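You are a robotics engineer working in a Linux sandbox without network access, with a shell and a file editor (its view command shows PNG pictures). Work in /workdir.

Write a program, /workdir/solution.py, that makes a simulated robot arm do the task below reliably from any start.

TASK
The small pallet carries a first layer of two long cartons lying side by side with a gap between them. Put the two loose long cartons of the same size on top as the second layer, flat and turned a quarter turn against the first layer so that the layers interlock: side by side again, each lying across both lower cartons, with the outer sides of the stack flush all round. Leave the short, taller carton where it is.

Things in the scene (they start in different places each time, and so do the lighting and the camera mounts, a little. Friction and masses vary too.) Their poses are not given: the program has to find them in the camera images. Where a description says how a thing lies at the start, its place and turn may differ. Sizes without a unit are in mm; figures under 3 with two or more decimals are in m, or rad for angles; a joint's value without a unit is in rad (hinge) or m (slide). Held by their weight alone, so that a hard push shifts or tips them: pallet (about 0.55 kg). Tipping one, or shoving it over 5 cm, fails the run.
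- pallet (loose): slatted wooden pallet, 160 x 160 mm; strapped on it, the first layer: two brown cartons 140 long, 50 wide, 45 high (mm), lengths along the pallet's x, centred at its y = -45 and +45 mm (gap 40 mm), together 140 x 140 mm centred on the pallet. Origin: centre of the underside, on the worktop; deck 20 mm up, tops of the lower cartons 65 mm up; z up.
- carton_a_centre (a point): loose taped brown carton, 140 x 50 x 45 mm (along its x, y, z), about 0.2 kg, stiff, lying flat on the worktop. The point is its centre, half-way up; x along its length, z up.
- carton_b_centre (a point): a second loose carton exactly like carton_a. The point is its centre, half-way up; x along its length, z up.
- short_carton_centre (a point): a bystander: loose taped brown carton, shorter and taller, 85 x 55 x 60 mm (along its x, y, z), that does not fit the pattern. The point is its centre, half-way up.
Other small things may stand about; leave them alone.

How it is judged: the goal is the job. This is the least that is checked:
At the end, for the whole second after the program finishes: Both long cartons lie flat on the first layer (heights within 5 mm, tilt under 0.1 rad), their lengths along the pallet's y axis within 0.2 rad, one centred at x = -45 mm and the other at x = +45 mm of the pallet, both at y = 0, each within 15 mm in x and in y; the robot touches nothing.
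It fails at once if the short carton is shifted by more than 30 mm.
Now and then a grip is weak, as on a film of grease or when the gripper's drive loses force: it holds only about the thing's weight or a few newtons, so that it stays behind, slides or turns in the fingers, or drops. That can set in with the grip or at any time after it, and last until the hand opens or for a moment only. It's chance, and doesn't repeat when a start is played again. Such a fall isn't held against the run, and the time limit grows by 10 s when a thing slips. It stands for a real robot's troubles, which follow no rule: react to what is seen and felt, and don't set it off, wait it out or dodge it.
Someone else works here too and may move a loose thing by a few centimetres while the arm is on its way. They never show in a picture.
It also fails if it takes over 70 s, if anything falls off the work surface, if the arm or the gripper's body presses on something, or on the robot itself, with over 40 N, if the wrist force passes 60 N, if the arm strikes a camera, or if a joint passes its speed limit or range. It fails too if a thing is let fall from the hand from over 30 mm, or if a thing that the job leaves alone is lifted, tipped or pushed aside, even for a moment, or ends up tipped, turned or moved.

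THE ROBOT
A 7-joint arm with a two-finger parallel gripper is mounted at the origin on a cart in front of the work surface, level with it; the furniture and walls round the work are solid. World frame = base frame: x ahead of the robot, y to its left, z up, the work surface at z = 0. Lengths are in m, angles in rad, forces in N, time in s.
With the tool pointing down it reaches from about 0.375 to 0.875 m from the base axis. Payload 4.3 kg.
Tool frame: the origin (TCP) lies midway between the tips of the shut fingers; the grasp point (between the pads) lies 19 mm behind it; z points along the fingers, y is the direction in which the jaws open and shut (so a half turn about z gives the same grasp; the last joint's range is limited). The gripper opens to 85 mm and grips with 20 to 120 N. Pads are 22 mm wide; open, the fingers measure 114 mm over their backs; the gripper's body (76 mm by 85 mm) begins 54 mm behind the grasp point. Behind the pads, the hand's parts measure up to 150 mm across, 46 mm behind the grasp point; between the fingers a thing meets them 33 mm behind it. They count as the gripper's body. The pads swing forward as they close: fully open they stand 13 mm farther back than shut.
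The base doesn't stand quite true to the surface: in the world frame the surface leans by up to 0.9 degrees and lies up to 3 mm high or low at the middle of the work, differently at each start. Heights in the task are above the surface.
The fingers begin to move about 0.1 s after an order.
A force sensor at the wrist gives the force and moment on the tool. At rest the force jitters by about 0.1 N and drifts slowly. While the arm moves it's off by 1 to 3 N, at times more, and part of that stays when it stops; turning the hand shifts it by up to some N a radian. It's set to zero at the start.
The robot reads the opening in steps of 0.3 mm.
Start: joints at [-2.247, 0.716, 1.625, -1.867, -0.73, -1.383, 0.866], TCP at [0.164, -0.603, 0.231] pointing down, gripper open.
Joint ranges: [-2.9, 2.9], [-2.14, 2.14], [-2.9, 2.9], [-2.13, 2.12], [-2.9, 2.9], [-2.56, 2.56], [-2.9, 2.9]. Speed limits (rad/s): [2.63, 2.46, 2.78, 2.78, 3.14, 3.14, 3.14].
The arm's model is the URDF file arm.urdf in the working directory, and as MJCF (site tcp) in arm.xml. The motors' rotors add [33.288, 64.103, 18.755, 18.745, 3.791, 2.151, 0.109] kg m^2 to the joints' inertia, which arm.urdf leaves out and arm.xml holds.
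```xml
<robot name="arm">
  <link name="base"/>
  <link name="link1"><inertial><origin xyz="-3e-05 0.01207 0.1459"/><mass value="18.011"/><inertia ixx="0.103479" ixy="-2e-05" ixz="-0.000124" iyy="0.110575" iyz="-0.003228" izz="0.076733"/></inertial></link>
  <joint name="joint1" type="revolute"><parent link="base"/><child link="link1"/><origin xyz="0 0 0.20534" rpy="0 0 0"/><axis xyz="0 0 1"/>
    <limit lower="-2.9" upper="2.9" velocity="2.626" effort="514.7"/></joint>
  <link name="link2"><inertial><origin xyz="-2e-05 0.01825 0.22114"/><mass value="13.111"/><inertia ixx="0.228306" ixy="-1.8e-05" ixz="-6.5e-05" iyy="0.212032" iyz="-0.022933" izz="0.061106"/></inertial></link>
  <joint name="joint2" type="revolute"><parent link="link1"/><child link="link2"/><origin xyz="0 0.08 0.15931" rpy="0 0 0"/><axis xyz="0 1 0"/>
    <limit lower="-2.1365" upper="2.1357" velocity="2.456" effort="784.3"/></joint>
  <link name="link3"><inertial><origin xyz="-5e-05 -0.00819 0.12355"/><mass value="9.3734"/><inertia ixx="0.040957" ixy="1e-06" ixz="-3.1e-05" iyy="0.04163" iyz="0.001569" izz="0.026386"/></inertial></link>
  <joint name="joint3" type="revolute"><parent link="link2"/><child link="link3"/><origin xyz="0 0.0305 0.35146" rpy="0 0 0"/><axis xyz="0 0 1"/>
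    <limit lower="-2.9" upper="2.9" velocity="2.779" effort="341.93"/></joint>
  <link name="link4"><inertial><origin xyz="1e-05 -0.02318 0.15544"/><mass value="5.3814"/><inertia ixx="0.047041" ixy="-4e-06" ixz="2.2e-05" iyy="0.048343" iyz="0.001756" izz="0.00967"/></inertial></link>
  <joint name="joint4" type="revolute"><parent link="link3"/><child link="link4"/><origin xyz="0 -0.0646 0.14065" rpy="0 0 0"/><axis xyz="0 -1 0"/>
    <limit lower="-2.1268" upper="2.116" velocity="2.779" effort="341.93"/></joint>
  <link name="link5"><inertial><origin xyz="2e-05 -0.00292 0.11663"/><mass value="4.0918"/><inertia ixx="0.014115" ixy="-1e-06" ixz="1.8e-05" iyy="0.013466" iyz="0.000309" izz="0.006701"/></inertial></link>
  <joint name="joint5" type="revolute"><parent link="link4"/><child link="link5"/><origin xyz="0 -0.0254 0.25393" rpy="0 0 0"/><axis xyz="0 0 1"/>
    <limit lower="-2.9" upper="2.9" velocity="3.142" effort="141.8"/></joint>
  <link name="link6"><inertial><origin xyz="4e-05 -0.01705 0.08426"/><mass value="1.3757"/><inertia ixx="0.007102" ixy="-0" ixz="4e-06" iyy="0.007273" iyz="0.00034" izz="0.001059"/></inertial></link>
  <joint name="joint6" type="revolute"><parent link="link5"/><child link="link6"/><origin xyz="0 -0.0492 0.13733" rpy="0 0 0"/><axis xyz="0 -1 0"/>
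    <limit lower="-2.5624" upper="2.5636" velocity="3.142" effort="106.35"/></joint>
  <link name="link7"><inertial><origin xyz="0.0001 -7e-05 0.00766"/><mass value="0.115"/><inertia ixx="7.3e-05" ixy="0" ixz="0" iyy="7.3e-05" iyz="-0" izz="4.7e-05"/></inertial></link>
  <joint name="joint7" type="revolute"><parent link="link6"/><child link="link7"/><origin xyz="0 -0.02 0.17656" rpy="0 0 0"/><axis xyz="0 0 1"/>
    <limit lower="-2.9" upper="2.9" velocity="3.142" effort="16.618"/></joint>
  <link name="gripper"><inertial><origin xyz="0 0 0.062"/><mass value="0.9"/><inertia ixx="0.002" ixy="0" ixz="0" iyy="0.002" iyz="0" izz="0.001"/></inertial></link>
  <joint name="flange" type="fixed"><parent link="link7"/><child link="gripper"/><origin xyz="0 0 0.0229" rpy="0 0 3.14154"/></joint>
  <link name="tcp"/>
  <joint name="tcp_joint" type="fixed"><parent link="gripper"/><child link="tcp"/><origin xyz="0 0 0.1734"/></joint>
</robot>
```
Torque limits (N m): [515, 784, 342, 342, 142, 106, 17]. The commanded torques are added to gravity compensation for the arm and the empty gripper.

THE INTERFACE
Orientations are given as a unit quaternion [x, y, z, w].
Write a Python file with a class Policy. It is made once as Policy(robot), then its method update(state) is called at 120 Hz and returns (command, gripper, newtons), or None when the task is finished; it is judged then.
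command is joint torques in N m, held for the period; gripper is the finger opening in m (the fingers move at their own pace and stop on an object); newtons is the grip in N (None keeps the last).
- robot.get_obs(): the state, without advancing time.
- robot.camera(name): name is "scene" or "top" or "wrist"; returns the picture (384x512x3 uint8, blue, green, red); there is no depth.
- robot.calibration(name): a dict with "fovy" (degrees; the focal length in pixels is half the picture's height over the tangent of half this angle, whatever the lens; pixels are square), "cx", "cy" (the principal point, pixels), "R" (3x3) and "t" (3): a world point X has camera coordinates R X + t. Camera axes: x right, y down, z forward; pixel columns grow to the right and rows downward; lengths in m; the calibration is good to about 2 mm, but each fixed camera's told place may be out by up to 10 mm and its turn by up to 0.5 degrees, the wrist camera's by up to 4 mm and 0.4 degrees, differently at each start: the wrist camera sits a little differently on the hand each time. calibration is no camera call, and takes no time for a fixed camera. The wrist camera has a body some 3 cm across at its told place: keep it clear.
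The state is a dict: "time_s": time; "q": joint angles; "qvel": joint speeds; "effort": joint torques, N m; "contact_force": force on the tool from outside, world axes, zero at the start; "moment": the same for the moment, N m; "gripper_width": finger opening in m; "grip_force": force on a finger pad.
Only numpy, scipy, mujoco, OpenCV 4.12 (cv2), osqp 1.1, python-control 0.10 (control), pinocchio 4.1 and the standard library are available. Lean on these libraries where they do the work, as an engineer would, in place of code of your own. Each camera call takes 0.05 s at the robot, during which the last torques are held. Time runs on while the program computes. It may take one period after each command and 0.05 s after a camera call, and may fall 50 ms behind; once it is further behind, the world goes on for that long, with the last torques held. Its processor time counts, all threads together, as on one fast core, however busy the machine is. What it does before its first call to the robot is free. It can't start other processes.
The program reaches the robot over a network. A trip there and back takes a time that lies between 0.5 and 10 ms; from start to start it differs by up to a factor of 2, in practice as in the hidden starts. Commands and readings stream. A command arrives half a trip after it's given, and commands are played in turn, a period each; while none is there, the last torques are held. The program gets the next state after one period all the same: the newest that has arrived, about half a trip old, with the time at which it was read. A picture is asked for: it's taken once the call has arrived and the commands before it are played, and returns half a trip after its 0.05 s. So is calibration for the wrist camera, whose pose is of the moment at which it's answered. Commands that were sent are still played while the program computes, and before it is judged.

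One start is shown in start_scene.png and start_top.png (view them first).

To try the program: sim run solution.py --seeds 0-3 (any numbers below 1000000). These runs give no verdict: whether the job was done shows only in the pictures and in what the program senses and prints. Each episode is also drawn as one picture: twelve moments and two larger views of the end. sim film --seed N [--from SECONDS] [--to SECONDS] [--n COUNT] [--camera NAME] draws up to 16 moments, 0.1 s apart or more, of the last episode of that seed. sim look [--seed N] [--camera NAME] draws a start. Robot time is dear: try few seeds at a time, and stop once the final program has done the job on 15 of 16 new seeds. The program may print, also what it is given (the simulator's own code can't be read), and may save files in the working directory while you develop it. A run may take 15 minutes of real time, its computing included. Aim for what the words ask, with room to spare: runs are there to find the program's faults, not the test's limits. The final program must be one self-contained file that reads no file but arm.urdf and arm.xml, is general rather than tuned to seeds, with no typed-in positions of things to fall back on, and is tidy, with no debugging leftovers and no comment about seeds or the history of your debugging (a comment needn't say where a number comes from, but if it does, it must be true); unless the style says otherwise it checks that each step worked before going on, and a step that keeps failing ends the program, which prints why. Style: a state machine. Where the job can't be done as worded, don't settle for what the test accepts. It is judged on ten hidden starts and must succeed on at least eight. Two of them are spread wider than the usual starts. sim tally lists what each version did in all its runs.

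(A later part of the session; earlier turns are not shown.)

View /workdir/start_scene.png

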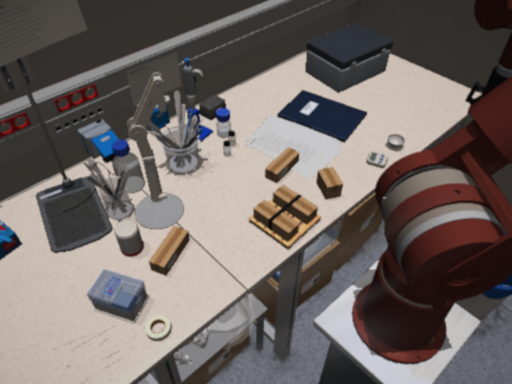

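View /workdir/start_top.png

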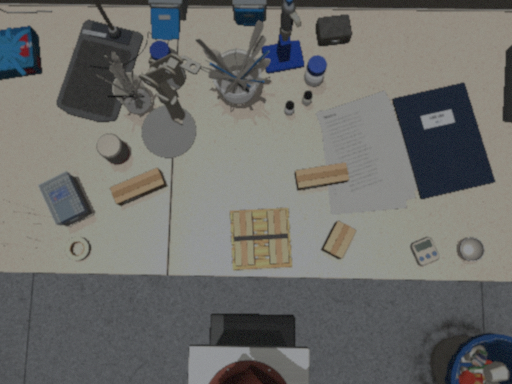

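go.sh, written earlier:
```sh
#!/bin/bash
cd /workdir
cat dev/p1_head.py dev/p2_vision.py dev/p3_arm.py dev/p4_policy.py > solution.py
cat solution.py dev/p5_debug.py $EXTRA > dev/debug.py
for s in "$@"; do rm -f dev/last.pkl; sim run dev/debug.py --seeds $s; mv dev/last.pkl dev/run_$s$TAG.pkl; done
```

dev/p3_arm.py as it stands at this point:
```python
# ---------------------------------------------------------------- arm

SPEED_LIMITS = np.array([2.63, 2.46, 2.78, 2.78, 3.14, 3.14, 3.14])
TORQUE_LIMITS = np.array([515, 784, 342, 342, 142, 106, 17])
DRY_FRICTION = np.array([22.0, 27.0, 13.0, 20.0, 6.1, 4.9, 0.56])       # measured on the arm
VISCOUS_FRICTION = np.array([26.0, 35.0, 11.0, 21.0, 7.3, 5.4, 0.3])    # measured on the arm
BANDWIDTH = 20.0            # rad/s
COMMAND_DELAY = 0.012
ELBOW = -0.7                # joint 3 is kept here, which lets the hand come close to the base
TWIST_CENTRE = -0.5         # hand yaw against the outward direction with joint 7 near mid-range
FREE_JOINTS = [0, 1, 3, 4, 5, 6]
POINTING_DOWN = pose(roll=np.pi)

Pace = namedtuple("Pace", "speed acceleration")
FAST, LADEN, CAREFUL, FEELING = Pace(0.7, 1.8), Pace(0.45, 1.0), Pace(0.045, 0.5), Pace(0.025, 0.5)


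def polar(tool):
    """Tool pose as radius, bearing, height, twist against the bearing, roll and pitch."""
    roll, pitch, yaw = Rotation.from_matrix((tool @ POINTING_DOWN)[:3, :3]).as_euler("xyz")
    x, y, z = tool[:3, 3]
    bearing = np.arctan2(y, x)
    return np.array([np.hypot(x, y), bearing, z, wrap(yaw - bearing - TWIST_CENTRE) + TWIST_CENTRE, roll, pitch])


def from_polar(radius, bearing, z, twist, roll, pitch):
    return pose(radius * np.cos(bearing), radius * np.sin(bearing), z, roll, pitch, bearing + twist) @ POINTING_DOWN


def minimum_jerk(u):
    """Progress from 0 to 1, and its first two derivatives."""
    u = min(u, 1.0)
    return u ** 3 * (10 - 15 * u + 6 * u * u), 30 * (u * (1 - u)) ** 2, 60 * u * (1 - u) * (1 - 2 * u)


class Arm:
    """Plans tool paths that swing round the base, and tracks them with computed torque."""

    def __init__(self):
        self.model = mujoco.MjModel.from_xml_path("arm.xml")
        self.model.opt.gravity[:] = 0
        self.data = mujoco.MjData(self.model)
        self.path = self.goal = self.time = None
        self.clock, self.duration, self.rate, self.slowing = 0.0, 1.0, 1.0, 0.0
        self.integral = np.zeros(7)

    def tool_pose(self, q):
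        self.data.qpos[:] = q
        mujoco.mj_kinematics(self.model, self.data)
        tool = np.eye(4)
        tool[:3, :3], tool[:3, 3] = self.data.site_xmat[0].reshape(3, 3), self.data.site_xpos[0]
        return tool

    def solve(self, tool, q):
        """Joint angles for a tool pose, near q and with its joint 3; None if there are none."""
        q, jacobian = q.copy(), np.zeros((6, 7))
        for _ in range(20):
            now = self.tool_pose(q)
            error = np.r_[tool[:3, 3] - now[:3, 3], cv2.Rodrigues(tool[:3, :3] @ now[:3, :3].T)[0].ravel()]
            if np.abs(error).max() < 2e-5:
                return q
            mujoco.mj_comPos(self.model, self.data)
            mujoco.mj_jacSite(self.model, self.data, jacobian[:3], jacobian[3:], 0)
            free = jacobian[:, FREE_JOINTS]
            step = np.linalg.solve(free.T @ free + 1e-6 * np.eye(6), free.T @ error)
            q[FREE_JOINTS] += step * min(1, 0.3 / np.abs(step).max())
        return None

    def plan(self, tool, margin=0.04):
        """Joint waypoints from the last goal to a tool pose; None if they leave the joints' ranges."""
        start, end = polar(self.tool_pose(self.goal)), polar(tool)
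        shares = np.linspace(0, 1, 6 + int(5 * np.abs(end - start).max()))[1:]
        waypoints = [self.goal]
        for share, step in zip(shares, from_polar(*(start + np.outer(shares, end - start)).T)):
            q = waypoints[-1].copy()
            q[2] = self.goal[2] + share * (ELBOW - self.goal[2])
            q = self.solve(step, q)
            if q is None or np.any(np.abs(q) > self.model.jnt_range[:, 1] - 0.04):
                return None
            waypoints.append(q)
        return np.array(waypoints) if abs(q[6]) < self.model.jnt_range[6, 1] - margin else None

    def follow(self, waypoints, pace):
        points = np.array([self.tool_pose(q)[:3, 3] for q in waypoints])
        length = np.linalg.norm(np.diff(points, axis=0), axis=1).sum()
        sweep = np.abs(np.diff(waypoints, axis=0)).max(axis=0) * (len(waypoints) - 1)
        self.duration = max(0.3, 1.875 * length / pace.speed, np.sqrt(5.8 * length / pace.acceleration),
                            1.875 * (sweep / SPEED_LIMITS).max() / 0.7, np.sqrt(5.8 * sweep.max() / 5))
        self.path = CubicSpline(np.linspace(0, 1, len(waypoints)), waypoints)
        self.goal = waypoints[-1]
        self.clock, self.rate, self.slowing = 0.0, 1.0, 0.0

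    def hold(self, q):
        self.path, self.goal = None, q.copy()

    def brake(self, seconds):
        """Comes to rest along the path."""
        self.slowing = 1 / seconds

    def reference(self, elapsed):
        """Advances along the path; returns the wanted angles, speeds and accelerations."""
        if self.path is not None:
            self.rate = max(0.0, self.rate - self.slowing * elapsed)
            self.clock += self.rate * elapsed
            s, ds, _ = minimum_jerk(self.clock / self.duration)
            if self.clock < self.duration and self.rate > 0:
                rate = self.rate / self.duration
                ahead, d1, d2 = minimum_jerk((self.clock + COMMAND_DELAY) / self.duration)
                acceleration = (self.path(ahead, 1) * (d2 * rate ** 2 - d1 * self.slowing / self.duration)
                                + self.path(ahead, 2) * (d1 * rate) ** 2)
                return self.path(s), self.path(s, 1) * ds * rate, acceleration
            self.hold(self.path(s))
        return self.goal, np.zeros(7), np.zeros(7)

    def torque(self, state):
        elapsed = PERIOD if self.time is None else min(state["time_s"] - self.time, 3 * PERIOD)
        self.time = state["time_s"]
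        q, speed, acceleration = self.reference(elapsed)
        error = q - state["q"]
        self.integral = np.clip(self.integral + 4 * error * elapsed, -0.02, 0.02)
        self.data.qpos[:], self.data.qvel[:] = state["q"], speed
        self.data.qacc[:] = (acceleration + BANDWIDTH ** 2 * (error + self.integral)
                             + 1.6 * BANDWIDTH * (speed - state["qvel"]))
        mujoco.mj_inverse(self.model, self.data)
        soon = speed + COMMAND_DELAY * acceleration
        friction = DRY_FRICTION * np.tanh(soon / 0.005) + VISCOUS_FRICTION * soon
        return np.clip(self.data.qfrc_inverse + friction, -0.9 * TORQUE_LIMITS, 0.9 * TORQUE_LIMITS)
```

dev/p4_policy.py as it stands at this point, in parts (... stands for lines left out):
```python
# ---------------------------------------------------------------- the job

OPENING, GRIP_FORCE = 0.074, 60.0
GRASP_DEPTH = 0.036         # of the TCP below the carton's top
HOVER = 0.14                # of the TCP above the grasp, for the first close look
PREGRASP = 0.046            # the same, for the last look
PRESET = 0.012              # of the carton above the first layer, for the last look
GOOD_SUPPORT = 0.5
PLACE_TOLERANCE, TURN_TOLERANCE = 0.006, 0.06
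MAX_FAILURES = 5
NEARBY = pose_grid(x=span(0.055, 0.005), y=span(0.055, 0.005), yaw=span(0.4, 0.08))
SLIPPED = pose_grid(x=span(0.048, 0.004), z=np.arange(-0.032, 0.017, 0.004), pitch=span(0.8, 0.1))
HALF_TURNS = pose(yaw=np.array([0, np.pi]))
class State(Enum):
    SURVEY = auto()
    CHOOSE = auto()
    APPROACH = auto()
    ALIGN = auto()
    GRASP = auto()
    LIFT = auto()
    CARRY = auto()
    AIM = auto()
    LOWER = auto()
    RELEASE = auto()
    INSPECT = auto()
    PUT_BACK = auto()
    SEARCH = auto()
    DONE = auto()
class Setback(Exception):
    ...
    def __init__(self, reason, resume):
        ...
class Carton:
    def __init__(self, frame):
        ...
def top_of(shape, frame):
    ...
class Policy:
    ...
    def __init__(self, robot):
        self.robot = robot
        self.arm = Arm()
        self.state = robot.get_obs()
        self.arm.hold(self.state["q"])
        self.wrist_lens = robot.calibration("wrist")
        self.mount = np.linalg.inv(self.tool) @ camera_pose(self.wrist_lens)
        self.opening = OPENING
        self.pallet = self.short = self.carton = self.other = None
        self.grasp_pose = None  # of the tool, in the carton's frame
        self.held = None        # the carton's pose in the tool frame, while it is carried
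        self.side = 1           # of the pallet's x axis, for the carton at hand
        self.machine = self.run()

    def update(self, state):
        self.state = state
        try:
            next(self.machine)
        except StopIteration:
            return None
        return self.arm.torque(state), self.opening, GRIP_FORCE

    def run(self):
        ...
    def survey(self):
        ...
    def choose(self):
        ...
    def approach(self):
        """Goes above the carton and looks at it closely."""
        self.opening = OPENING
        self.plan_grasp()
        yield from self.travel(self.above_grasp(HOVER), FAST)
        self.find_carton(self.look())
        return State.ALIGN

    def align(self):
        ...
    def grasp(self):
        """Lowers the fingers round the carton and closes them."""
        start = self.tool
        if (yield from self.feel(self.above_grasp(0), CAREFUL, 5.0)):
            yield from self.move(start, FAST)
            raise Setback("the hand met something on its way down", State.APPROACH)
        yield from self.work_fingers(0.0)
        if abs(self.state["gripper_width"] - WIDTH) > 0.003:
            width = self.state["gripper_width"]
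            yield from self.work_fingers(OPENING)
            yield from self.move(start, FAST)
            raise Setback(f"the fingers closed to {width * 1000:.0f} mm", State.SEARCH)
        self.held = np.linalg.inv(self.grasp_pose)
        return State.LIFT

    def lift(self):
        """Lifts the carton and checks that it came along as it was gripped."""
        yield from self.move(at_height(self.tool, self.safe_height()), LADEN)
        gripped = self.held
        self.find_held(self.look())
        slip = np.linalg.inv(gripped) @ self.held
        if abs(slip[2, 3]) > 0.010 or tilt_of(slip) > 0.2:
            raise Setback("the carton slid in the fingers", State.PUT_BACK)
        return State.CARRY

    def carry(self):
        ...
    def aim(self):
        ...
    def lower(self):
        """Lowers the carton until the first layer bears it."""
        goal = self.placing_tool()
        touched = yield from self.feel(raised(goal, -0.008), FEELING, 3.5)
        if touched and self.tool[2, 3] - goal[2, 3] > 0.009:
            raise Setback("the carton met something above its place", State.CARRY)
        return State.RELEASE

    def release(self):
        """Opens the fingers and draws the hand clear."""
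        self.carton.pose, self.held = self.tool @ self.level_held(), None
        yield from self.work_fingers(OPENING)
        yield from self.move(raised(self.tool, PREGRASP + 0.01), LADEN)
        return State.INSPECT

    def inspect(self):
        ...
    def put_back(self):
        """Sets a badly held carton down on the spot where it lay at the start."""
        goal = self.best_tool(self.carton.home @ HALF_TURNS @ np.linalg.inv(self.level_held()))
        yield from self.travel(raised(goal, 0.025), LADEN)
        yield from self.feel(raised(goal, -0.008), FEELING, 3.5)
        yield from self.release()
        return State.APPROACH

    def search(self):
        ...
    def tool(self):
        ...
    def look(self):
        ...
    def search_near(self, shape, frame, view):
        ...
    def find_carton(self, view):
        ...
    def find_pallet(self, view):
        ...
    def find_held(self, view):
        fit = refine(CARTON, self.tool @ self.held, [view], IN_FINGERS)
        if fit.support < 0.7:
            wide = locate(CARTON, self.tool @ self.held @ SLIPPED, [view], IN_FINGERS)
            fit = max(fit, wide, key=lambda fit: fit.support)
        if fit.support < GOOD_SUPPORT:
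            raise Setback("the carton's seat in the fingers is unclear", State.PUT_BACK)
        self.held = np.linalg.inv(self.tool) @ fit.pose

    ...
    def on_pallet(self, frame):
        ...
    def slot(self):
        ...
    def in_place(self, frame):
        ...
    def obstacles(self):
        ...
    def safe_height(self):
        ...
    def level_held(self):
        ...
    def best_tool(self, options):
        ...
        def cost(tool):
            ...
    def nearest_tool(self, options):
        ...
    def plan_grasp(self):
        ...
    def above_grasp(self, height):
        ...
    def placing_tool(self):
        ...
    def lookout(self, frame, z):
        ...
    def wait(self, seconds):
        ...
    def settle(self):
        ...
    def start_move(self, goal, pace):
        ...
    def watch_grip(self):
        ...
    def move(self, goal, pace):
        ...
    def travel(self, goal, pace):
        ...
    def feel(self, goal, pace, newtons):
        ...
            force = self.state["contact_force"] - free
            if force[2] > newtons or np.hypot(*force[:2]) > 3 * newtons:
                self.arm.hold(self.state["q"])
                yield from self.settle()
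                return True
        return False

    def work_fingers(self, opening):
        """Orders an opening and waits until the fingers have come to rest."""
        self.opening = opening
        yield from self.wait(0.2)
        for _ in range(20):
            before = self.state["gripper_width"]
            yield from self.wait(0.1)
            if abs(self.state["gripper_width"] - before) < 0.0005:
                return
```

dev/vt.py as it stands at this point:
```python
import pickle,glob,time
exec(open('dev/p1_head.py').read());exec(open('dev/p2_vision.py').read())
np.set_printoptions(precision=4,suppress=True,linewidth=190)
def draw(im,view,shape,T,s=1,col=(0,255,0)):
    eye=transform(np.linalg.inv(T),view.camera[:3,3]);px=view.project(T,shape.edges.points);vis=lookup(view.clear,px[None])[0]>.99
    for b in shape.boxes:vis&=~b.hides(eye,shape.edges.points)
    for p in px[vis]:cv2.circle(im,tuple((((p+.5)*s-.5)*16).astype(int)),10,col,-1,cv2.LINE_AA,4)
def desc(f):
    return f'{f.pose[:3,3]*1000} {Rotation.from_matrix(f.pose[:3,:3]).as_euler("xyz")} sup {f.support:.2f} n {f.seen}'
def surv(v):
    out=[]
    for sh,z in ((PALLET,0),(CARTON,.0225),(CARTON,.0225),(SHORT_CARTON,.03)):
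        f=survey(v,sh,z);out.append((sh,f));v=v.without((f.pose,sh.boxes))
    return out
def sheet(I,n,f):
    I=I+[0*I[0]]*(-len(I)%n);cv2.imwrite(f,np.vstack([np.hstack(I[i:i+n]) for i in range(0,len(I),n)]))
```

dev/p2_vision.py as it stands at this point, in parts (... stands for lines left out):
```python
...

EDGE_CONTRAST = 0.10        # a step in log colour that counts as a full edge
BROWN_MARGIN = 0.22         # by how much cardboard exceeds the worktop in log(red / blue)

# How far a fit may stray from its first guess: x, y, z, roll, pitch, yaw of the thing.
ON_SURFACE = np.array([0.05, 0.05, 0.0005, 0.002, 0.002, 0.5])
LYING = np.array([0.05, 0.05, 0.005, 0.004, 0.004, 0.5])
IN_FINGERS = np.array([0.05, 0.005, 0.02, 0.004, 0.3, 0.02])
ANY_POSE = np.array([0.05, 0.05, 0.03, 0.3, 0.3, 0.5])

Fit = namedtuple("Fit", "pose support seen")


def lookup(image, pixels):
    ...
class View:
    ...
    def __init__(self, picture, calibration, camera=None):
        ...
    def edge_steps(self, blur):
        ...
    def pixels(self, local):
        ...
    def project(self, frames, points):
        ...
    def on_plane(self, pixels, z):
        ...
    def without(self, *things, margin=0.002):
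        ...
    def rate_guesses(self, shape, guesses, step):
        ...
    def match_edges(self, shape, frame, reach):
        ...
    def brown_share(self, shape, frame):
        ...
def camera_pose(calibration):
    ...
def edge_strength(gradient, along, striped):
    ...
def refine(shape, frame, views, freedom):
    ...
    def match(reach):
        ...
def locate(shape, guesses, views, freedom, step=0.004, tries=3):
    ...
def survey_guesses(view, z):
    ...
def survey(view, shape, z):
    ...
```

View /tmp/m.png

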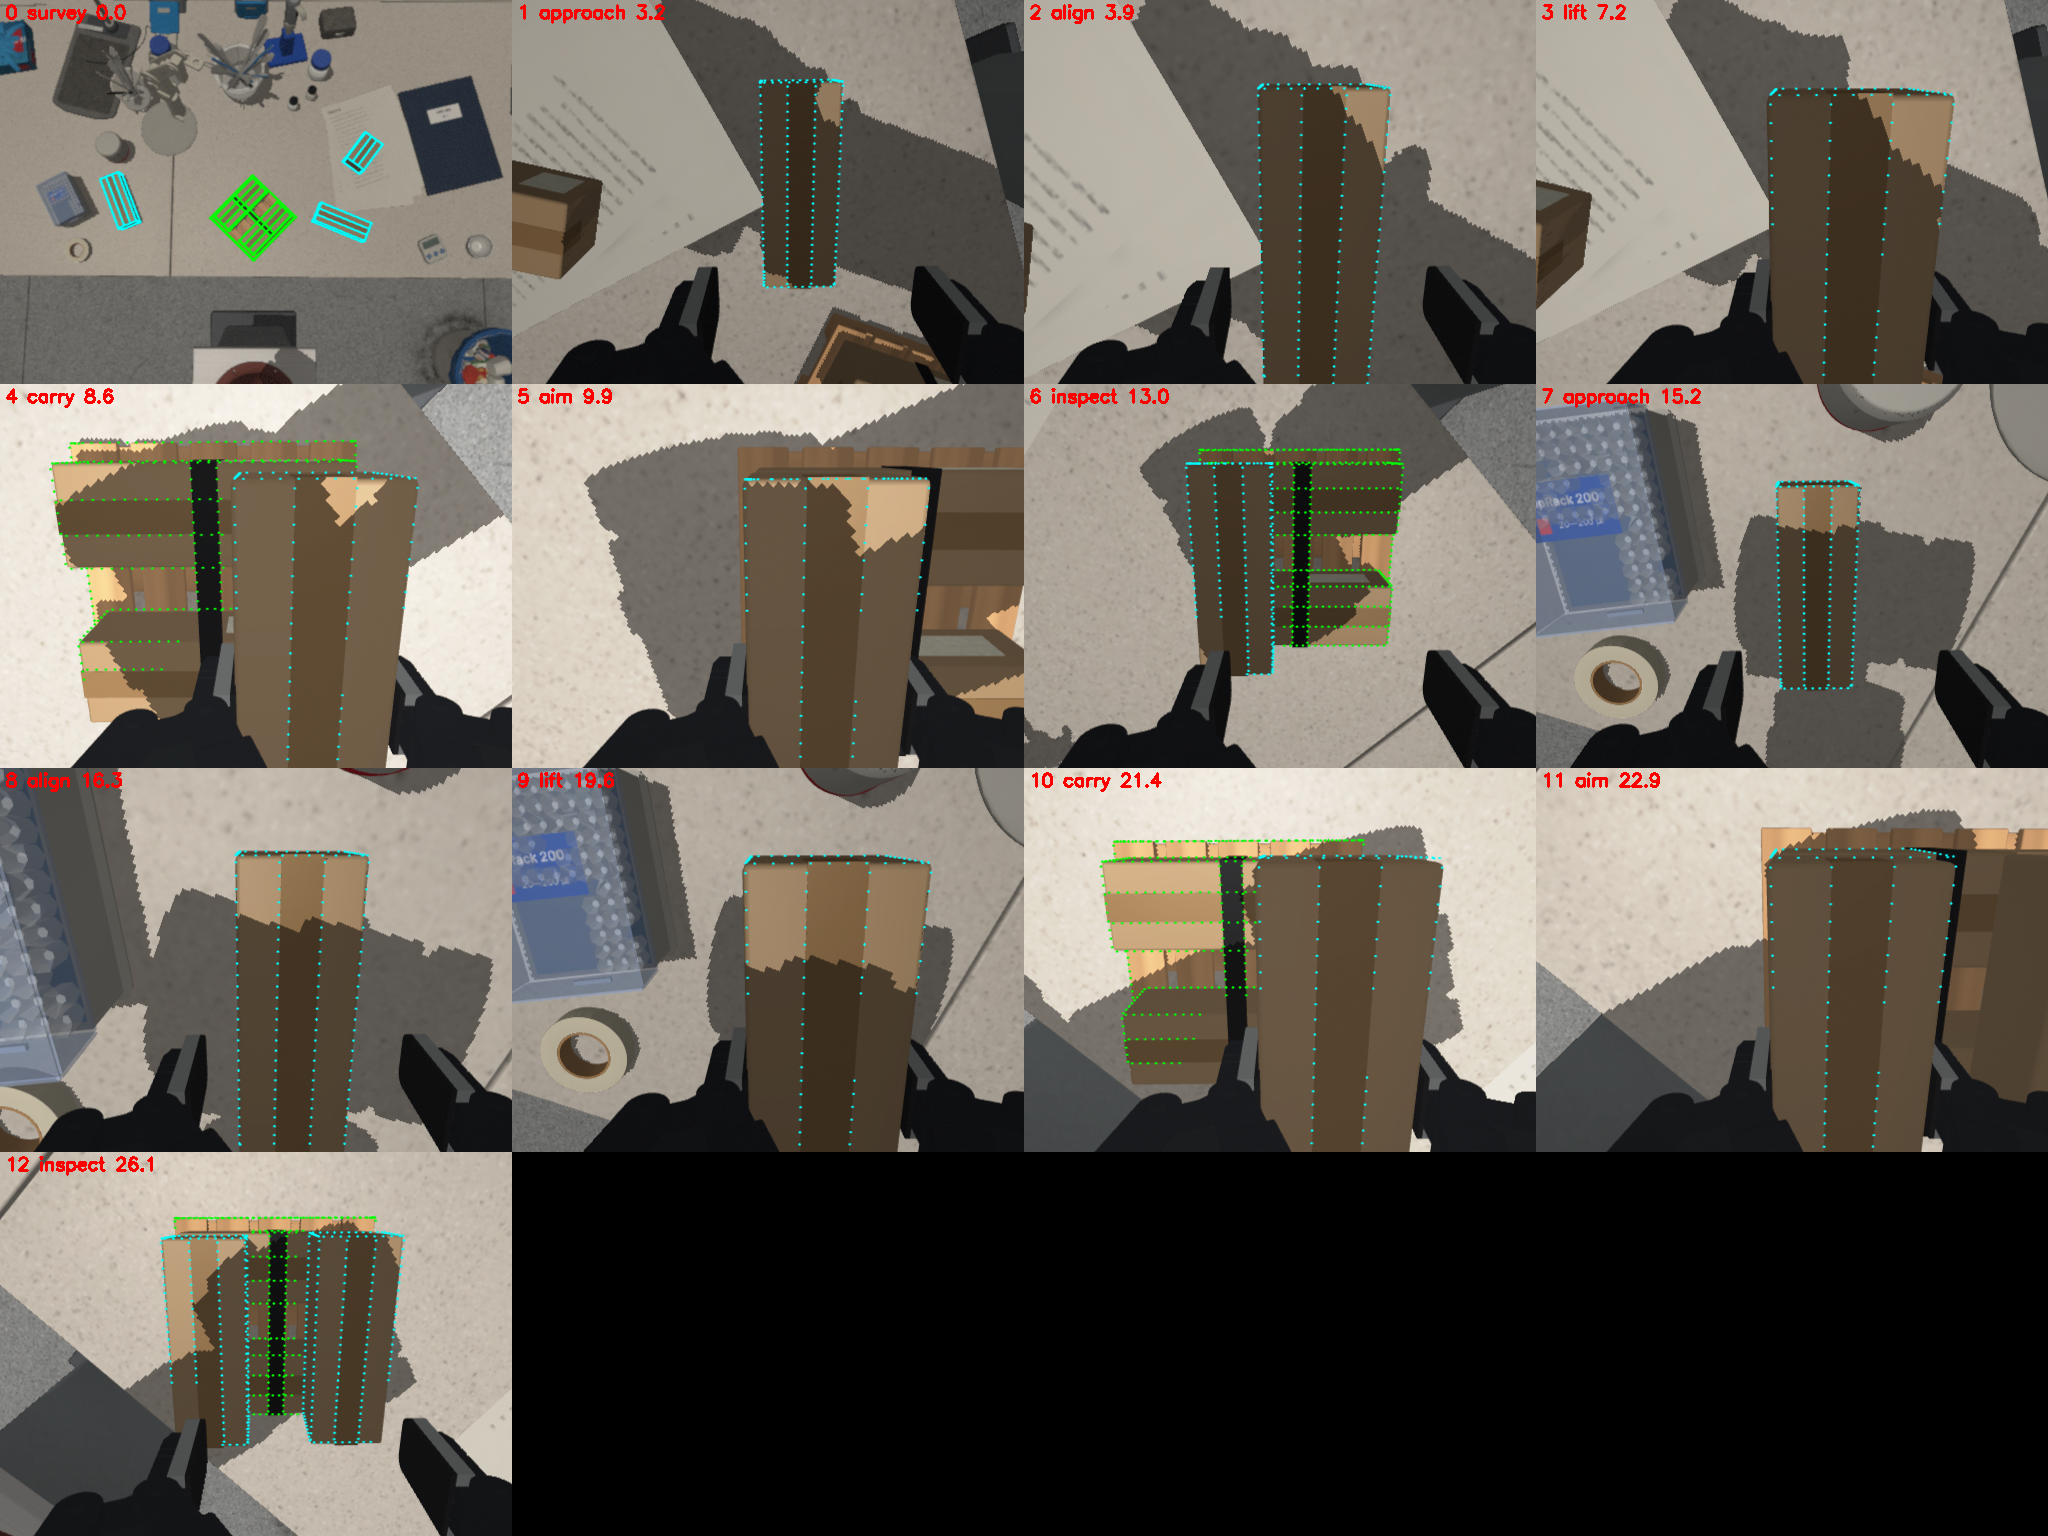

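```bash
cd /workdir; cat > dev/tr.py <<'E'
import sys,pickle,numpy as np
np.set_printoptions(precision=2,suppress=True,linewidth=170)
d=pickle.load(open(f'dev/run_{sys.argv[1]}.pkl','rb'));L=d['log'];a,b,k=float(sys.argv[2]),float(sys.argv[3]),int(sys.argv[4])
for r in L[(L[:,0]>=a)&(L[:,0]<=b)][::k]:print(f'{r[0]:.3f}',r[1:4]*1000,r[4:7],f'w {r[7]*1000:.1f} g {r[8]:.1f}',r[16:19])
E
python dev/tr.py 0 3.9 8.6 12; echo; python dev/tr.py 0 10.5 11.5 2; echo;python dev/tr.py 0 23.6 24.5 3
```

```text
3.950 [ 477.35 -225.47   55.17] [ 3.12 -1.79 -0.04] w 73.9 g 0.0 [-0.07 -0.1   0.01]
4.050 [ 477.35 -225.47   55.17] [ 3.09 -1.83 -0.1 ] w 73.9 g 0.0 [-0.06 -0.11  0.01]
4.150 [ 477.32 -225.46   55.09] [ 3.02 -1.79  0.04] w 73.9 g 0.0 [-0.06 -0.1   0.01]
4.250 [ 477.41 -225.39   54.28] [ 3.26 -1.93  0.26] w 73.9 g 0.0 [-0.05 -0.11  0.01]
4.350 [ 477.64 -225.59   52.73] [ 3.13 -1.96 -0.33] w 73.9 g 0.0 [-0.06 -0.11  0.01]
4.450 [ 477.66 -225.82   50.49] [ 3.28 -1.52 -0.38] w 73.9 g 0.0 [-0.06 -0.11  0.01]
4.550 [ 477.67 -225.92   47.6 ] [ 3.43 -1.38 -0.12] w 73.9 g 0.0 [-0.06 -0.1   0.01]
4.650 [ 477.68 -225.92   44.08] [ 3.21 -1.74 -0.18] w 73.9 g 0.0 [-0.06 -0.1   0.  ]
4.750 [ 477.69 -225.88   40.08] [ 2.91 -2.16  0.35] w 73.9 g 0.0 [-0.06 -0.11  0.01]
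4.850 [ 477.67 -225.81   35.76] [ 3.19 -2.11 -0.25] w 73.9 g 0.0 [-0.06 -0.11  0.01]
4.950 [ 477.57 -225.76   31.26] [ 3.26 -1.51 -0.14] w 73.9 g 0.0 [-0.06 -0.1   0.  ]
5.050 [ 477.42 -225.7    26.78] [ 3.08 -1.9  -0.11] w 73.9 g 0.0 [-0.06 -0.11  0.01]
5.150 [ 477.2  -225.62   22.52] [ 2.3  -2.02 -0.58] w 73.9 g 0.0 [-0.06 -0.11  0.  ]
5.250 [ 476.98 -225.55   18.67] [ 3.   -2.46  0.16] w 73.9 g 0.0 [-0.06 -0.11  0.  ]
5.350 [ 476.76 -225.47   15.37] [ 3.17 -1.52  0.21] w 73.9 g 0.0 [-0.05 -0.11  0.02]
5.450 [ 476.56 -225.38   12.7 ] [ 2.97 -1.83  0.06] w 73.9 g 0.0 [-0.06 -0.11  0.01]
5.550 [ 476.4  -225.28   10.74] [ 3.13 -1.69  0.24] w 73.9 g 0.0 [-0.07 -0.11  0.01]
5.650 [ 476.28 -225.12    9.5 ] [ 2.86 -1.67 -0.01] w 73.9 g 0.0 [-0.06 -0.1   0.01]
5.750 [ 476.18 -224.92    8.91] [ 3.22 -1.87 -0.11] w 73.9 g 0.0 [-0.06 -0.11 -0.  ]
5.850 [ 476.15 -224.91    8.83] [ 3.14 -1.75 -0.12] w 73.9 g 0.0 [-0.06 -0.1   0.01]
5.950 [ 476.14 -224.91    8.83] [ 3.19 -1.75 -0.11] w 73.9 g 0.0 [-0.05 -0.11 -0.  ]
6.050 [ 476.1  -225.01    8.83] [ 3.1  -1.76 -0.23] w 69.4 g 0.0 [-0.06 -0.1   0.01]
6.150 [ 476.05 -225.12    8.83] [ 3.53 -1.49  1.42] w 54.9 g 1.1 [-0.11 -0.34 -0.01]
6.250 [ 476.04 -225.16    8.94] [-0.67  6.56 45.66] w 49.3 g 58.3 [1.52 0.84 0.05]
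6.350 [ 476.04 -225.16    8.96] [-0.56  6.1  40.88] w 49.3 g 58.2 [1.43 0.82 0.04]
6.450 [ 476.62 -226.08   11.98] [ 3.04 -1.44 -3.6 ] w 49.3 g 62.2 [-0.04 -0.1   0.  ]
6.550 [ 477.15 -226.8    24.22] [ 2.1  -2.62 -3.67] w 49.3 g 62.2 [-0.06 -0.11  0.01]
6.650 [ 477.05 -226.37   45.06] [ 4.35 -2.05 -2.82] w 49.3 g 62.2 [-0.05 -0.15  0.  ]
6.750 [ 476.55 -225.77   69.45] [ 3.04 -1.99 -1.84] w 49.3 g 62.2 [-0.04 -0.1   0.01]
6.850 [ 476.23 -225.46   91.04] [ 3.96 -1.81 -0.46] w 49.3 g 62.2 [-0.04 -0.11  0.01]
6.950 [ 476.08 -225.33  104.59] [ 2.83 -1.72 -0.64] w 49.3 g 62.2 [-0.05 -0.1   0.01]
7.050 [ 475.97 -225.37  108.94] [ 2.97 -2.08 -1.72] w 49.3 g 62.2 [-0.05 -0.1   0.01]
7.150 [ 475.96 -225.37  109.04] [ 2.92 -1.66 -2.49] w 49.3 g 62.2 [-0.05 -0.1   0.01]
7.308 [ 476.16 -224.9   109.03] [ 3.26 -2.34 -2.33] w 49.3 g 62.2 [-0.11 -0.13  0.01]
7.408 [ 477.14 -219.48  109.06] [ 2.58 -2.33 -2.06] w 49.3 g 62.2 [-0.14 -0.09  0.01]
7.508 [ 479.94 -205.75  109.23] [ 2.79 -2.69 -2.38] w 49.3 g 62.2 [-0.16 -0.1   0.01]
7.608 [ 483.93 -182.05  109.47] [ 3.16 -3.14 -2.97] w 49.3 g 62.2 [-0.16 -0.12  0.01]
7.708 [ 487.54 -149.42  109.82] [ 3.38 -1.86 -2.42] w 49.3 g 62.2 [-0.13 -0.14  0.  ]
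7.808 [ 488.95 -110.88  110.23] [ 4.95 -1.81 -2.65] w 49.3 g 62.2 [-0.1  -0.17  0.01]
7.908 [487.01 -70.92 110.7 ] [ 3.93 -0.53 -0.87] w 49.3 g 62.2 [-0.06 -0.18  0.01]
8.008 [482.18 -33.61 111.15] [ 3.68 -3.11 -2.63] w 49.3 g 62.2 [-0.03 -0.16  0.01]
8.108 [475.84  -2.51 111.51] [ 3.89 -2.45 -1.31] w 49.3 g 62.2 [-0.01 -0.15  0.02]
8.208 [469.88  20.05 111.76] [ 2.69 -1.64 -1.61] w 49.3 g 62.2 [-0.02 -0.11  0.01]
8.308 [465.81  33.37 111.9 ] [ 3.79 -2.91 -2.16] w 49.3 g 62.2 [-0.02 -0.11  0.02]
8.408 [464.07  38.58 111.96] [ 3.99 -3.21 -2.01] w 49.3 g 62.2 [-0.07 -0.14  0.02]
8.508 [463.87  39.17 111.95] [ 4.21 -3.56 -2.22] w 49.3 g 62.2 [-0.12 -0.15  0.01]

10.500 [524.23 -23.49  86.66] [ 4.41 -3.5  -1.78] w 49.3 g 62.2 [-0.09 -0.16  0.02]
10.517 [524.2  -23.49  86.35] [ 4.28 -3.59 -2.11] w 49.3 g 62.2 [-0.11 -0.16  0.02]
10.533 [524.18 -23.51  86.02] [ 4.28 -3.59 -2.03] w 49.3 g 62.2 [-0.1  -0.14  0.02]
10.550 [524.18 -23.56  85.69] [ 4.37 -3.52 -1.98] w 49.3 g 62.2 [-0.1  -0.15  0.02]
10.567 [524.19 -23.63  85.35] [ 4.19 -3.82 -2.06] w 49.3 g 62.2 [-0.11 -0.17  0.02]
10.583 [524.21 -23.7   85.  ] [ 4.19 -3.65 -1.95] w 49.3 g 62.2 [-0.1  -0.15  0.03]
10.600 [524.23 -23.78  84.65] [ 4.56 -3.72 -1.97] w 49.3 g 62.2 [-0.1  -0.17  0.02]
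10.617 [524.25 -23.85  84.29] [ 4.48 -3.9  -2.1 ] w 49.3 g 62.2 [-0.1  -0.17  0.03]
10.633 [524.26 -23.93  83.92] [ 4.67 -4.1  -2.06] w 49.3 g 62.2 [-0.11 -0.17  0.02]
10.650 [524.25 -24.    83.55] [ 4.59 -3.9  -1.76] w 49.0 g 62.2 [-0.1  -0.16  0.03]
10.667 [524.24 -24.07  83.17] [ 4.71 -3.97 -1.67] w 49.0 g 62.2 [-0.11 -0.17  0.02]
10.683 [524.22 -24.14  82.78] [ 4.68 -3.77 -1.63] w 49.0 g 62.2 [-0.11 -0.17  0.03]
10.700 [524.2  -24.19  82.39] [ 4.79 -3.83 -1.73] w 49.0 g 62.2 [-0.1  -0.17  0.03]
10.717 [524.17 -24.24  81.99] [ 4.34 -3.83 -1.55] w 49.0 g 62.2 [-0.1  -0.16  0.03]
10.733 [524.13 -24.29  81.58] [ 4.45 -3.9  -2.09] w 49.0 g 62.2 [-0.09 -0.16  0.02]
10.750 [524.1  -24.33  81.18] [ 4.14 -3.92 -1.78] w 49.0 g 62.2 [-0.09 -0.17  0.02]
10.767 [524.06 -24.36  80.77] [ 3.86 -3.79 -1.92] w 49.0 g 62.2 [-0.09 -0.16  0.02]
10.783 [524.01 -24.4   80.36] [ 3.74 -3.97 -2.07] w 49.0 g 62.2 [-0.09 -0.17  0.03]
10.800 [523.97 -24.43  79.95] [ 3.84 -4.04 -2.07] w 49.0 g 62.2 [-0.09 -0.17  0.03]
10.817 [523.92 -24.46  79.54] [ 4.05 -4.07 -2.15] w 49.0 g 62.2 [-0.1  -0.17  0.02]
10.833 [523.88 -24.48  79.13] [ 4.06 -3.82 -2.21] w 49.0 g 62.2 [-0.09 -0.17  0.02]
10.850 [523.84 -24.51  78.72] [ 4.04 -3.86 -2.36] w 49.0 g 62.2 [-0.09 -0.18  0.02]
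10.867 [523.79 -24.53  78.31] [ 3.86 -3.82 -2.19] w 49.0 g 62.2 [-0.08 -0.17  0.02]
10.883 [523.75 -24.55  77.9 ] [ 4.18 -3.6  -1.8 ] w 49.0 g 62.2 [-0.08 -0.17  0.02]
10.900 [523.7  -24.59  77.51] [ 3.52 -6.73  6.49] w 49.3 g 63.1 [-0.2  -0.16  0.02]
10.917 [523.6  -24.62  77.28] [ 5.04 -5.6   8.15] w 49.3 g 63.5 [ 0.07 -0.77 -0.11]
10.933 [523.62 -24.66  77.31] [ 5.63 -2.76  7.14] w 49.3 g 63.3 [ 0.65 -0.74  0.02]
10.950 [523.64 -24.63  77.34] [ 4.86 -4.1   7.99] w 49.3 g 63.3 [ 0.28 -0.59 -0.02]
10.967 [523.63 -24.64  77.34] [ 4.91 -3.78  7.3 ] w 49.3 g 63.3 [ 0.35 -0.64 -0.02]
10.983 [523.64 -24.63  77.37] [ 4.9  -3.48  6.79] w 49.3 g 63.3 [ 0.41 -0.58  0.01]
11.000 [523.65 -24.62  77.39] [ 4.58 -3.97  6.6 ] w 49.3 g 63.3 [ 0.27 -0.5  -0.  ]
11.017 [523.66 -24.62  77.4 ] [ 4.46 -3.84  6.19] w 49.3 g 63.3 [ 0.31 -0.48  0.01]
11.033 [523.67 -24.61  77.43] [ 4.21 -3.94  5.87] w 49.3 g 63.2 [ 0.27 -0.42  0.02]
11.050 [523.68 -24.6   77.44] [ 4.13 -3.97  5.59] w 49.3 g 63.2 [ 0.22 -0.38  0.02]
11.067 [523.7  -24.59  77.46] [ 5.15 -2.54  1.89] w 49.8 g 22.8 [ 0.3  -0.47  0.01]
11.083 [523.69 -24.57  77.46] [ 3.98 -3.63 -0.35] w 51.7 g 0.0 [-0.1  -0.14  0.02]
11.100 [523.7  -24.58  77.48] [ 4.3  -3.75 -0.14] w 53.8 g 0.0 [-0.1  -0.17  0.02]
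11.117 [523.71 -24.58  77.5 ] [ 4.1  -3.66 -0.17] w 56.2 g 0.0 [-0.1  -0.16  0.02]
11.133 [523.71 -24.57  77.51] [ 4.24 -3.68 -0.27] w 58.6 g 0.0 [-0.1  -0.15  0.02]
11.150 [523.72 -24.57  77.53] [ 4.18 -3.53 -0.35] w 60.9 g 0.0 [-0.11 -0.16  0.03]
11.167 [523.73 -24.56  77.54] [ 4.04 -3.54 -0.29] w 63.3 g 0.0 [-0.11 -0.16  0.02]
11.183 [523.74 -24.56  77.56] [ 4.19 -3.51 -0.46] w 65.7 g 0.0 [-0.1  -0.16  0.03]
11.200 [523.74 -24.56  77.57] [ 4.2  -3.51 -0.36] w 68.1 g 0.0 [-0.1  -0.16  0.02]
11.217 [523.75 -24.55  77.58] [ 4.04 -3.44 -0.59] w 70.5 g 0.0 [-0.1  -0.16  0.02]
11.233 [523.77 -24.55  77.6 ] [ 4.21 -3.4  -0.11] w 72.6 g 0.0 [-0.1  -0.16  0.02]
11.250 [523.77 -24.54  77.61] [ 4.21 -3.58 -0.21] w 73.7 g 0.0 [-0.11 -0.15  0.02]
11.267 [523.78 -24.54  77.62] [ 4.14 -3.55 -0.3 ] w 73.9 g 0.0 [-0.1  -0.16  0.03]
11.283 [523.78 -24.54  77.63] [ 4.16 -3.64 -0.38] w 73.9 g 0.0 [-0.1  -0.15  0.03]
11.300 [523.79 -24.54  77.64] [ 4.13 -3.62 -0.28] w 73.9 g 0.0 [-0.1  -0.16  0.03]
11.317 [523.8  -24.53  77.65] [ 4.04 -3.68 -0.43] w 73.9 g 0.0 [-0.1  -0.16  0.02]
11.333 [523.8  -24.53  77.66] [ 4.07 -3.6  -0.39] w 73.9 g 0.0 [-0.1  -0.15  0.02]
11.350 [523.8  -24.53  77.67] [ 4.11 -3.58 -0.38] w 73.9 g 0.0 [-0.1  -0.15  0.02]
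11.367 [523.81 -24.53  77.68] [ 4.03 -3.58 -0.32] w 73.9 g 0.0 [-0.1  -0.15  0.02]
11.383 [523.81 -24.52  77.68] [ 4.04 -3.63 -0.37] w 73.9 g 0.0 [-0.1  -0.15  0.02]
11.400 [523.82 -24.52  77.72] [ 3.93 -3.58 -1.  ] w 73.9 g 0.0 [-0.09 -0.14  0.02]
11.417 [523.9  -24.55  77.95] [ 3.96 -3.88 -1.5 ] w 73.9 g 0.0 [-0.09 -0.15  0.02]
11.433 [524.05 -24.63  78.37] [ 4.23 -3.65 -1.42] w 73.9 g 0.0 [-0.09 -0.15  0.02]
11.450 [524.19 -24.76  78.96] [ 4.27 -3.81 -1.75] w 73.9 g 0.0 [-0.09 -0.16  0.03]
11.467 [524.33 -24.89  79.78] [ 4.08 -3.96 -2.05] w 73.9 g 0.0 [-0.11 -0.15  0.01]
11.483 [524.46 -24.99  80.85] [ 4.21 -3.67 -1.99] w 73.9 g 0.0 [-0.1  -0.16  0.02]
11.500 [524.56 -25.07  82.16] [ 4.24 -3.82 -2.52] w 73.9 g 0.0 [-0.1  -0.16  0.03]

23.600 [452.5   35.    84.69] [-6.16 -7.62 -1.7 ] w 49.3 g 62.2 [-0.27  0.21  0.09]
23.625 [452.45  34.98  84.07] [-6.27 -7.63 -1.8 ] w 49.3 g 62.2 [-0.27  0.23  0.09]
23.650 [452.42  34.97  83.46] [-6.87 -7.87 -1.94] w 49.3 g 62.2 [-0.26  0.24  0.09]
23.675 [452.39  34.96  82.83] [-7.39 -7.68 -1.74] w 49.3 g 62.2 [-0.27  0.23  0.09]
23.700 [452.36  34.95  82.22] [-7.18 -7.65 -1.6 ] w 49.3 g 62.2 [-0.26  0.23  0.09]
23.725 [452.33  34.94  81.61] [-6.75 -7.71 -1.5 ] w 49.3 g 62.2 [-0.27  0.23  0.09]
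23.750 [452.3   34.94  81.01] [-6.89 -7.46 -1.79] w 49.3 g 62.2 [-0.25  0.23  0.1 ]
23.775 [452.28  34.93  80.41] [-6.58 -7.32 -1.48] w 49.3 g 62.2 [-0.26  0.23  0.1 ]
23.800 [452.27  34.92  79.84] [-6.28 -7.41 -1.94] w 49.3 g 62.2 [-0.26  0.23  0.09]
23.825 [452.25  34.92  79.29] [-6.05 -7.51 -1.68] w 49.3 g 62.2 [-0.26  0.23  0.09]
23.850 [452.23  34.91  78.75] [-6.36 -7.34 -1.78] w 49.3 g 62.2 [-0.26  0.22  0.09]
23.875 [452.22  34.91  78.24] [-6.57 -7.61 -1.69] w 49.3 g 62.2 [-0.26  0.23  0.1 ]
23.900 [452.21  34.91  77.76] [-6.4  -7.45 -1.98] w 49.3 g 62.2 [-0.26  0.23  0.09]
23.925 [452.21  34.9   77.3 ] [-6.36 -7.73 -2.07] w 49.3 g 62.2 [-0.26  0.23  0.09]
23.950 [452.2   34.91  76.88] [-6.18 -7.56 -2.06] w 49.3 g 62.2 [-0.26  0.23  0.08]
23.975 [452.21  34.91  76.48] [-6.5  -7.73 -2.15] w 49.3 g 62.2 [-0.26  0.24  0.1 ]
24.000 [452.22  34.91  76.13] [-7.49 -7.44  3.95] w 49.3 g 62.8 [-0.26  0.28  0.08]
24.025 [452.21  34.91  76.06] [-9.35 -4.29 30.33] w 49.3 g 65.9 [0.31 0.68 0.11]
24.050 [452.21  34.91  76.06] [-9.23 -3.53 30.61] w 49.3 g 65.8 [0.47 0.67 0.12]
24.075 [452.21  34.91  76.06] [-9.21 -4.11 29.94] w 49.3 g 65.7 [0.34 0.68 0.11]
24.100 [452.21  34.91  76.06] [-9.28 -4.04 30.08] w 49.3 g 65.8 [0.37 0.68 0.11]
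24.125 [452.21  34.91  76.06] [-9.22 -4.07 30.11] w 49.3 g 65.7 [0.39 0.67 0.12]
24.150 [452.21  34.91  76.06] [-9.25 -4.08 30.27] w 49.3 g 65.7 [0.37 0.68 0.12]
24.175 [452.21  34.91  76.02] [-4.52 -8.52 -1.65] w 49.8 g 21.6 [-0.38  0.02  0.09]
24.200 [452.18  34.92  75.99] [-6.44 -7.49 -0.16] w 52.7 g 0.0 [-0.25  0.22  0.1 ]
24.225 [452.19  34.92  76.  ] [-6.32 -7.51  0.11] w 56.2 g 0.0 [-0.26  0.21  0.09]
24.250 [452.18  34.92  76.  ] [-6.34 -7.5  -0.05] w 59.9 g 0.0 [-0.26  0.22  0.09]
24.275 [452.18  34.92  75.99] [-6.46 -7.56 -0.27] w 63.3 g 0.0 [-0.26  0.22  0.09]
24.300 [452.18  34.92  76.  ] [-6.38 -7.62 -0.19] w 67.0 g 0.0 [-0.26  0.22  0.1 ]
24.325 [452.18  34.92  75.99] [-6.44 -7.57 -0.09] w 70.5 g 0.0 [-0.26  0.22  0.09]
24.350 [452.18  34.92  76.  ] [-6.39 -7.53 -0.1 ] w 73.1 g 0.0 [-0.26  0.22  0.09]
24.375 [452.18  34.92  75.99] [-6.52 -7.54 -0.25] w 73.9 g 0.0 [-0.25  0.22  0.09]
24.400 [452.18  34.92  75.99] [-6.45 -7.6  -0.21] w 73.9 g 0.0 [-0.26  0.22  0.09]
24.425 [452.18  34.92  75.99] [-6.41 -7.58 -0.14] w 73.9 g 0.0 [-0.26  0.21  0.09]
24.450 [452.18  34.92  76.  ] [-6.4  -7.61 -0.26] w 73.9 g 0.0 [-0.26  0.23  0.09]
24.475 [452.18  34.91  76.  ] [-6.53 -7.57 -0.2 ] w 73.9 g 0.0 [-0.26  0.22  0.09]
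24.500 [452.18  34.91  76.  ] [-6.45 -7.68 -0.5 ] w 73.9 g 0.0 [-0.25  0.22  0.09]
```

```bash
cd /workdir; python - <<'E'
s=open('dev/p3_arm.py').read()
a=s.index("def minimum_jerk");b=s.index("class Arm")
s=s[:a]+'''class Timing:
    """Progress from 0 to 1: a smooth ramp up, a cruise and a smooth ramp down."""

    def __init__(self, speed, acceleration):
        self.speed = min(speed, np.sqrt(acceleration / 1.5), 5.0)
        self.ramp = max(1.5 * self.speed / acceleration, 0.15)
        self.duration = 1 / self.speed + self.ramp

    def at(self, time):
        """Progress and its first two derivatives."""
        rise, fall = np.maximum([time, time - 1 / self.speed], 0) / self.ramp
        return self.speed * (self.ramped(rise) - self.ramped(fall)) * [self.ramp, 1, 1 / self.ramp]

    @staticmethod
    def ramped(u):
        if u >= 1:
            return np.array([u - 0.5, 1, 0])
        return np.array([u ** 3 * (1 - u / 2), u * u * (3 - 2 * u), 6 * u * (1 - u)])


'''+s[b:]
a=s.index("        self.duration = max(0.3");b=s.index("        self.path = CubicSpline")
s=s[:a]+'''        self.timing = Timing(min(pace.speed / length, 0.65 / (sweep / SPEED_LIMITS).max()),
                             min(pace.acceleration / length, 5 / sweep.max()))
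'''+s[b:]
s=s.replace("axis=1).sum()\n","axis=1).sum() + 1e-6\n").replace("* (len(waypoints) - 1)\n","* (len(waypoints) - 1) + 1e-6\n")
a=s.index("            s, ds, _ = minimum_jerk");b=s.index("            self.hold(self.path(s))")
s=s[:a]+'''            s, ds, _ = self.timing.at(self.clock)
            if self.clock < self.timing.duration and self.rate > 0:
                ahead, d1, d2 = self.timing.at(self.clock + COMMAND_DELAY)
                acceleration = (self.path(ahead, 1) * (d2 * self.rate ** 2 - d1 * self.slowing)
                                + self.path(ahead, 2) * (d1 * self.rate) ** 2)
                return self.path(s), self.path(s, 1) * ds * self.rate, acceleration
'''+s[b:]
s=s.replace("self.path = self.goal = self.time = None\n        self.clock, self.duration, self.rate, self.slowing = 0.0, 1.0, 1.0, 0.0","self.path = self.timing = self.goal = self.time = None\n        self.clock, self.rate, self.slowing = 0.0, 1.0, 0.0")
s=s.replace("FAST, LADEN, CAREFUL, FEELING = Pace(0.7, 1.8), Pace(0.45, 1.0), Pace(0.045, 0.5), Pace(0.025, 0.5)","FAST, LADEN, CAREFUL, FEELING = Pace(0.6, 1.8), Pace(0.4, 1.2), Pace(0.018, 0.5), Pace(0.007, 0.5)")
open('dev/p3_arm.py','w').write(s)

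s=open('dev/p4_policy.py').read()
s=s.replace("OPENING, GRIP_FORCE = 0.074, 60.0","OPENING = 0.074\nLIGHT_GRIP, FIRM_GRIP = 20.0, 60.0")
s=s.replace("        self.opening = OPENING\n        self.pallet =","        self.opening, self.grip = OPENING, LIGHT_GRIP\n        self.pallet =").replace("self.opening, GRIP_FORCE","self.opening, self.grip")
s=s.replace("        yield from self.work_fingers(0.0)\n","        self.grip = LIGHT_GRIP      # the pads swing forward as they tighten, and would press the carton down\n        yield from self.work_fingers(0.0)\n")
s=s.replace('''as it was gripped."""
''','''as it was gripped."""
        self.grip = FIRM_GRIP
''')
s=s.replace('''        touched = yield from self.feel(raised(goal, -0.008), FEELING, 3.5)
''','''        touched = yield from self.set_down(goal)
''').replace('''        yield from self.feel(raised(goal, -0.008), FEELING, 3.5)
        yield from self.release''','''        yield from self.set_down(goal)
        yield from self.release''')
s=s.replace('''    def work_fingers''','''    def set_down(self, goal):
        """Lowers the hand, at last very slowly, until the carton is borne; returns whether that was felt."""
        return ((yield from self.feel(raised(goal, 0.004), CAREFUL, 3.0))
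                or (yield from self.feel(raised(goal, -0.008), FEELING, 3.0)))

    def work_fingers''')
s=s.replace('''        self.carton.pose, self.held = self.tool @ self.level_held(), None
''','''        resting = self.tool @ self.held
        self.carton.pose, self.held = pose(*resting[:3, 3], yaw=yaw_of(resting)), None
''')
s=s.replace('''        fit = refine(CARTON, self.tool @ self.held, [view], IN_FINGERS)
        if fit.support < 0.7:
            wide = locate(CARTON, self.tool @ self.held @ SLIPPED, [view], IN_FINGERS)
            fit = max(fit, wide, key=lambda fit: fit.support)
''','''        fit = refine(CARTON, self.tool @ self.held, [view], SEATED)
        slipped = locate(CARTON, self.tool @ self.held @ SLIPPED, [view], IN_FINGERS)
        if slipped.support > fit.support + 0.1:
            fit = slipped
''')
open('dev/p4_policy.py','w').write(s)
s=open('dev/p2_vision.py').read()
s=s.replace("IN_FINGERS = ","SEATED = np.array([0.005, 0.005, 0.002, 0.002, 0.005, 0.01])\nIN_FINGERS = ")
open('dev/p2_vision.py','w').write(s)
E
dev/go.sh 23 4 5 26
```

```text
seed 23: ran (30.19 s, 0.57 s of it while the program computed)
  peaks (forces smoothed over 0.04 s; joint_speed as a share of its limit): {'wrist_N': 31.93, 'joint_speed': 0.65}; upsets: ['carton_a was moved 27 mm at 1.8 s']
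  printed:
    16.7 s, GRASP: the hand met something on its way down
    19.8 s, GRASP: the hand met something on its way down
    22.8 s, GRASP: the hand met something on its way down
    25.8 s, GRASP: the hand met something on its way down
    28.8 s, GRASP: the hand met something on its way down
    Giving up in GRASP: the hand met something on its way down
    final [ 141.844 -243.318   20.381] 1.016
    final [-44.55   -0.009  86.579] 0.002
seed 23 drawn, picture: /workdir/pics/film_6_23.png
1 run
seed 4: ran (38.84 s, 0.68 s of it while the program computed)
  peaks (forces smoothed over 0.04 s; joint_speed as a share of its limit): {'wrist_N': 28.99, 'joint_speed': 0.65}
  printed:
    7.8 s, LIFT: the carton slid in the fingers
    37.5 s: the second layer is complete
    final [44.923 -0.049 83.933] -0.001
    final [-45.334  -0.767  86.967] 0.002
seed 4 drawn, picture: /workdir/pics/film_7_4.png
1 run
seed 5: ran (28.17 s, 0.9 s of it while the program computed)
  peaks (forces smoothed over 0.04 s; joint_speed as a share of its limit): {'wrist_N': 31.13, 'joint_speed': 0.65}
  printed:
    26.9 s: the second layer is complete
    final [44.649  0.6   85.245] 0.002
    final [-45.615   0.365  87.889] -0.0
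seed 5 drawn, picture: /workdir/pics/film_8_5.png
1 run
seed 26: ran (29.62 s, 0.72 s of it while the program computed)
  peaks (forces smoothed over 0.04 s; joint_speed as a share of its limit): {'wrist_N': 31.13, 'joint_speed': 0.65}
  printed:
    28.3 s: the second layer is complete
    final [46.01  -0.042 85.817] -0.005
    final [-45.008  -0.131  84.647] -0.0
seed 26 drawn, picture: /workdir/pics/film_9_26.png
1 run
```

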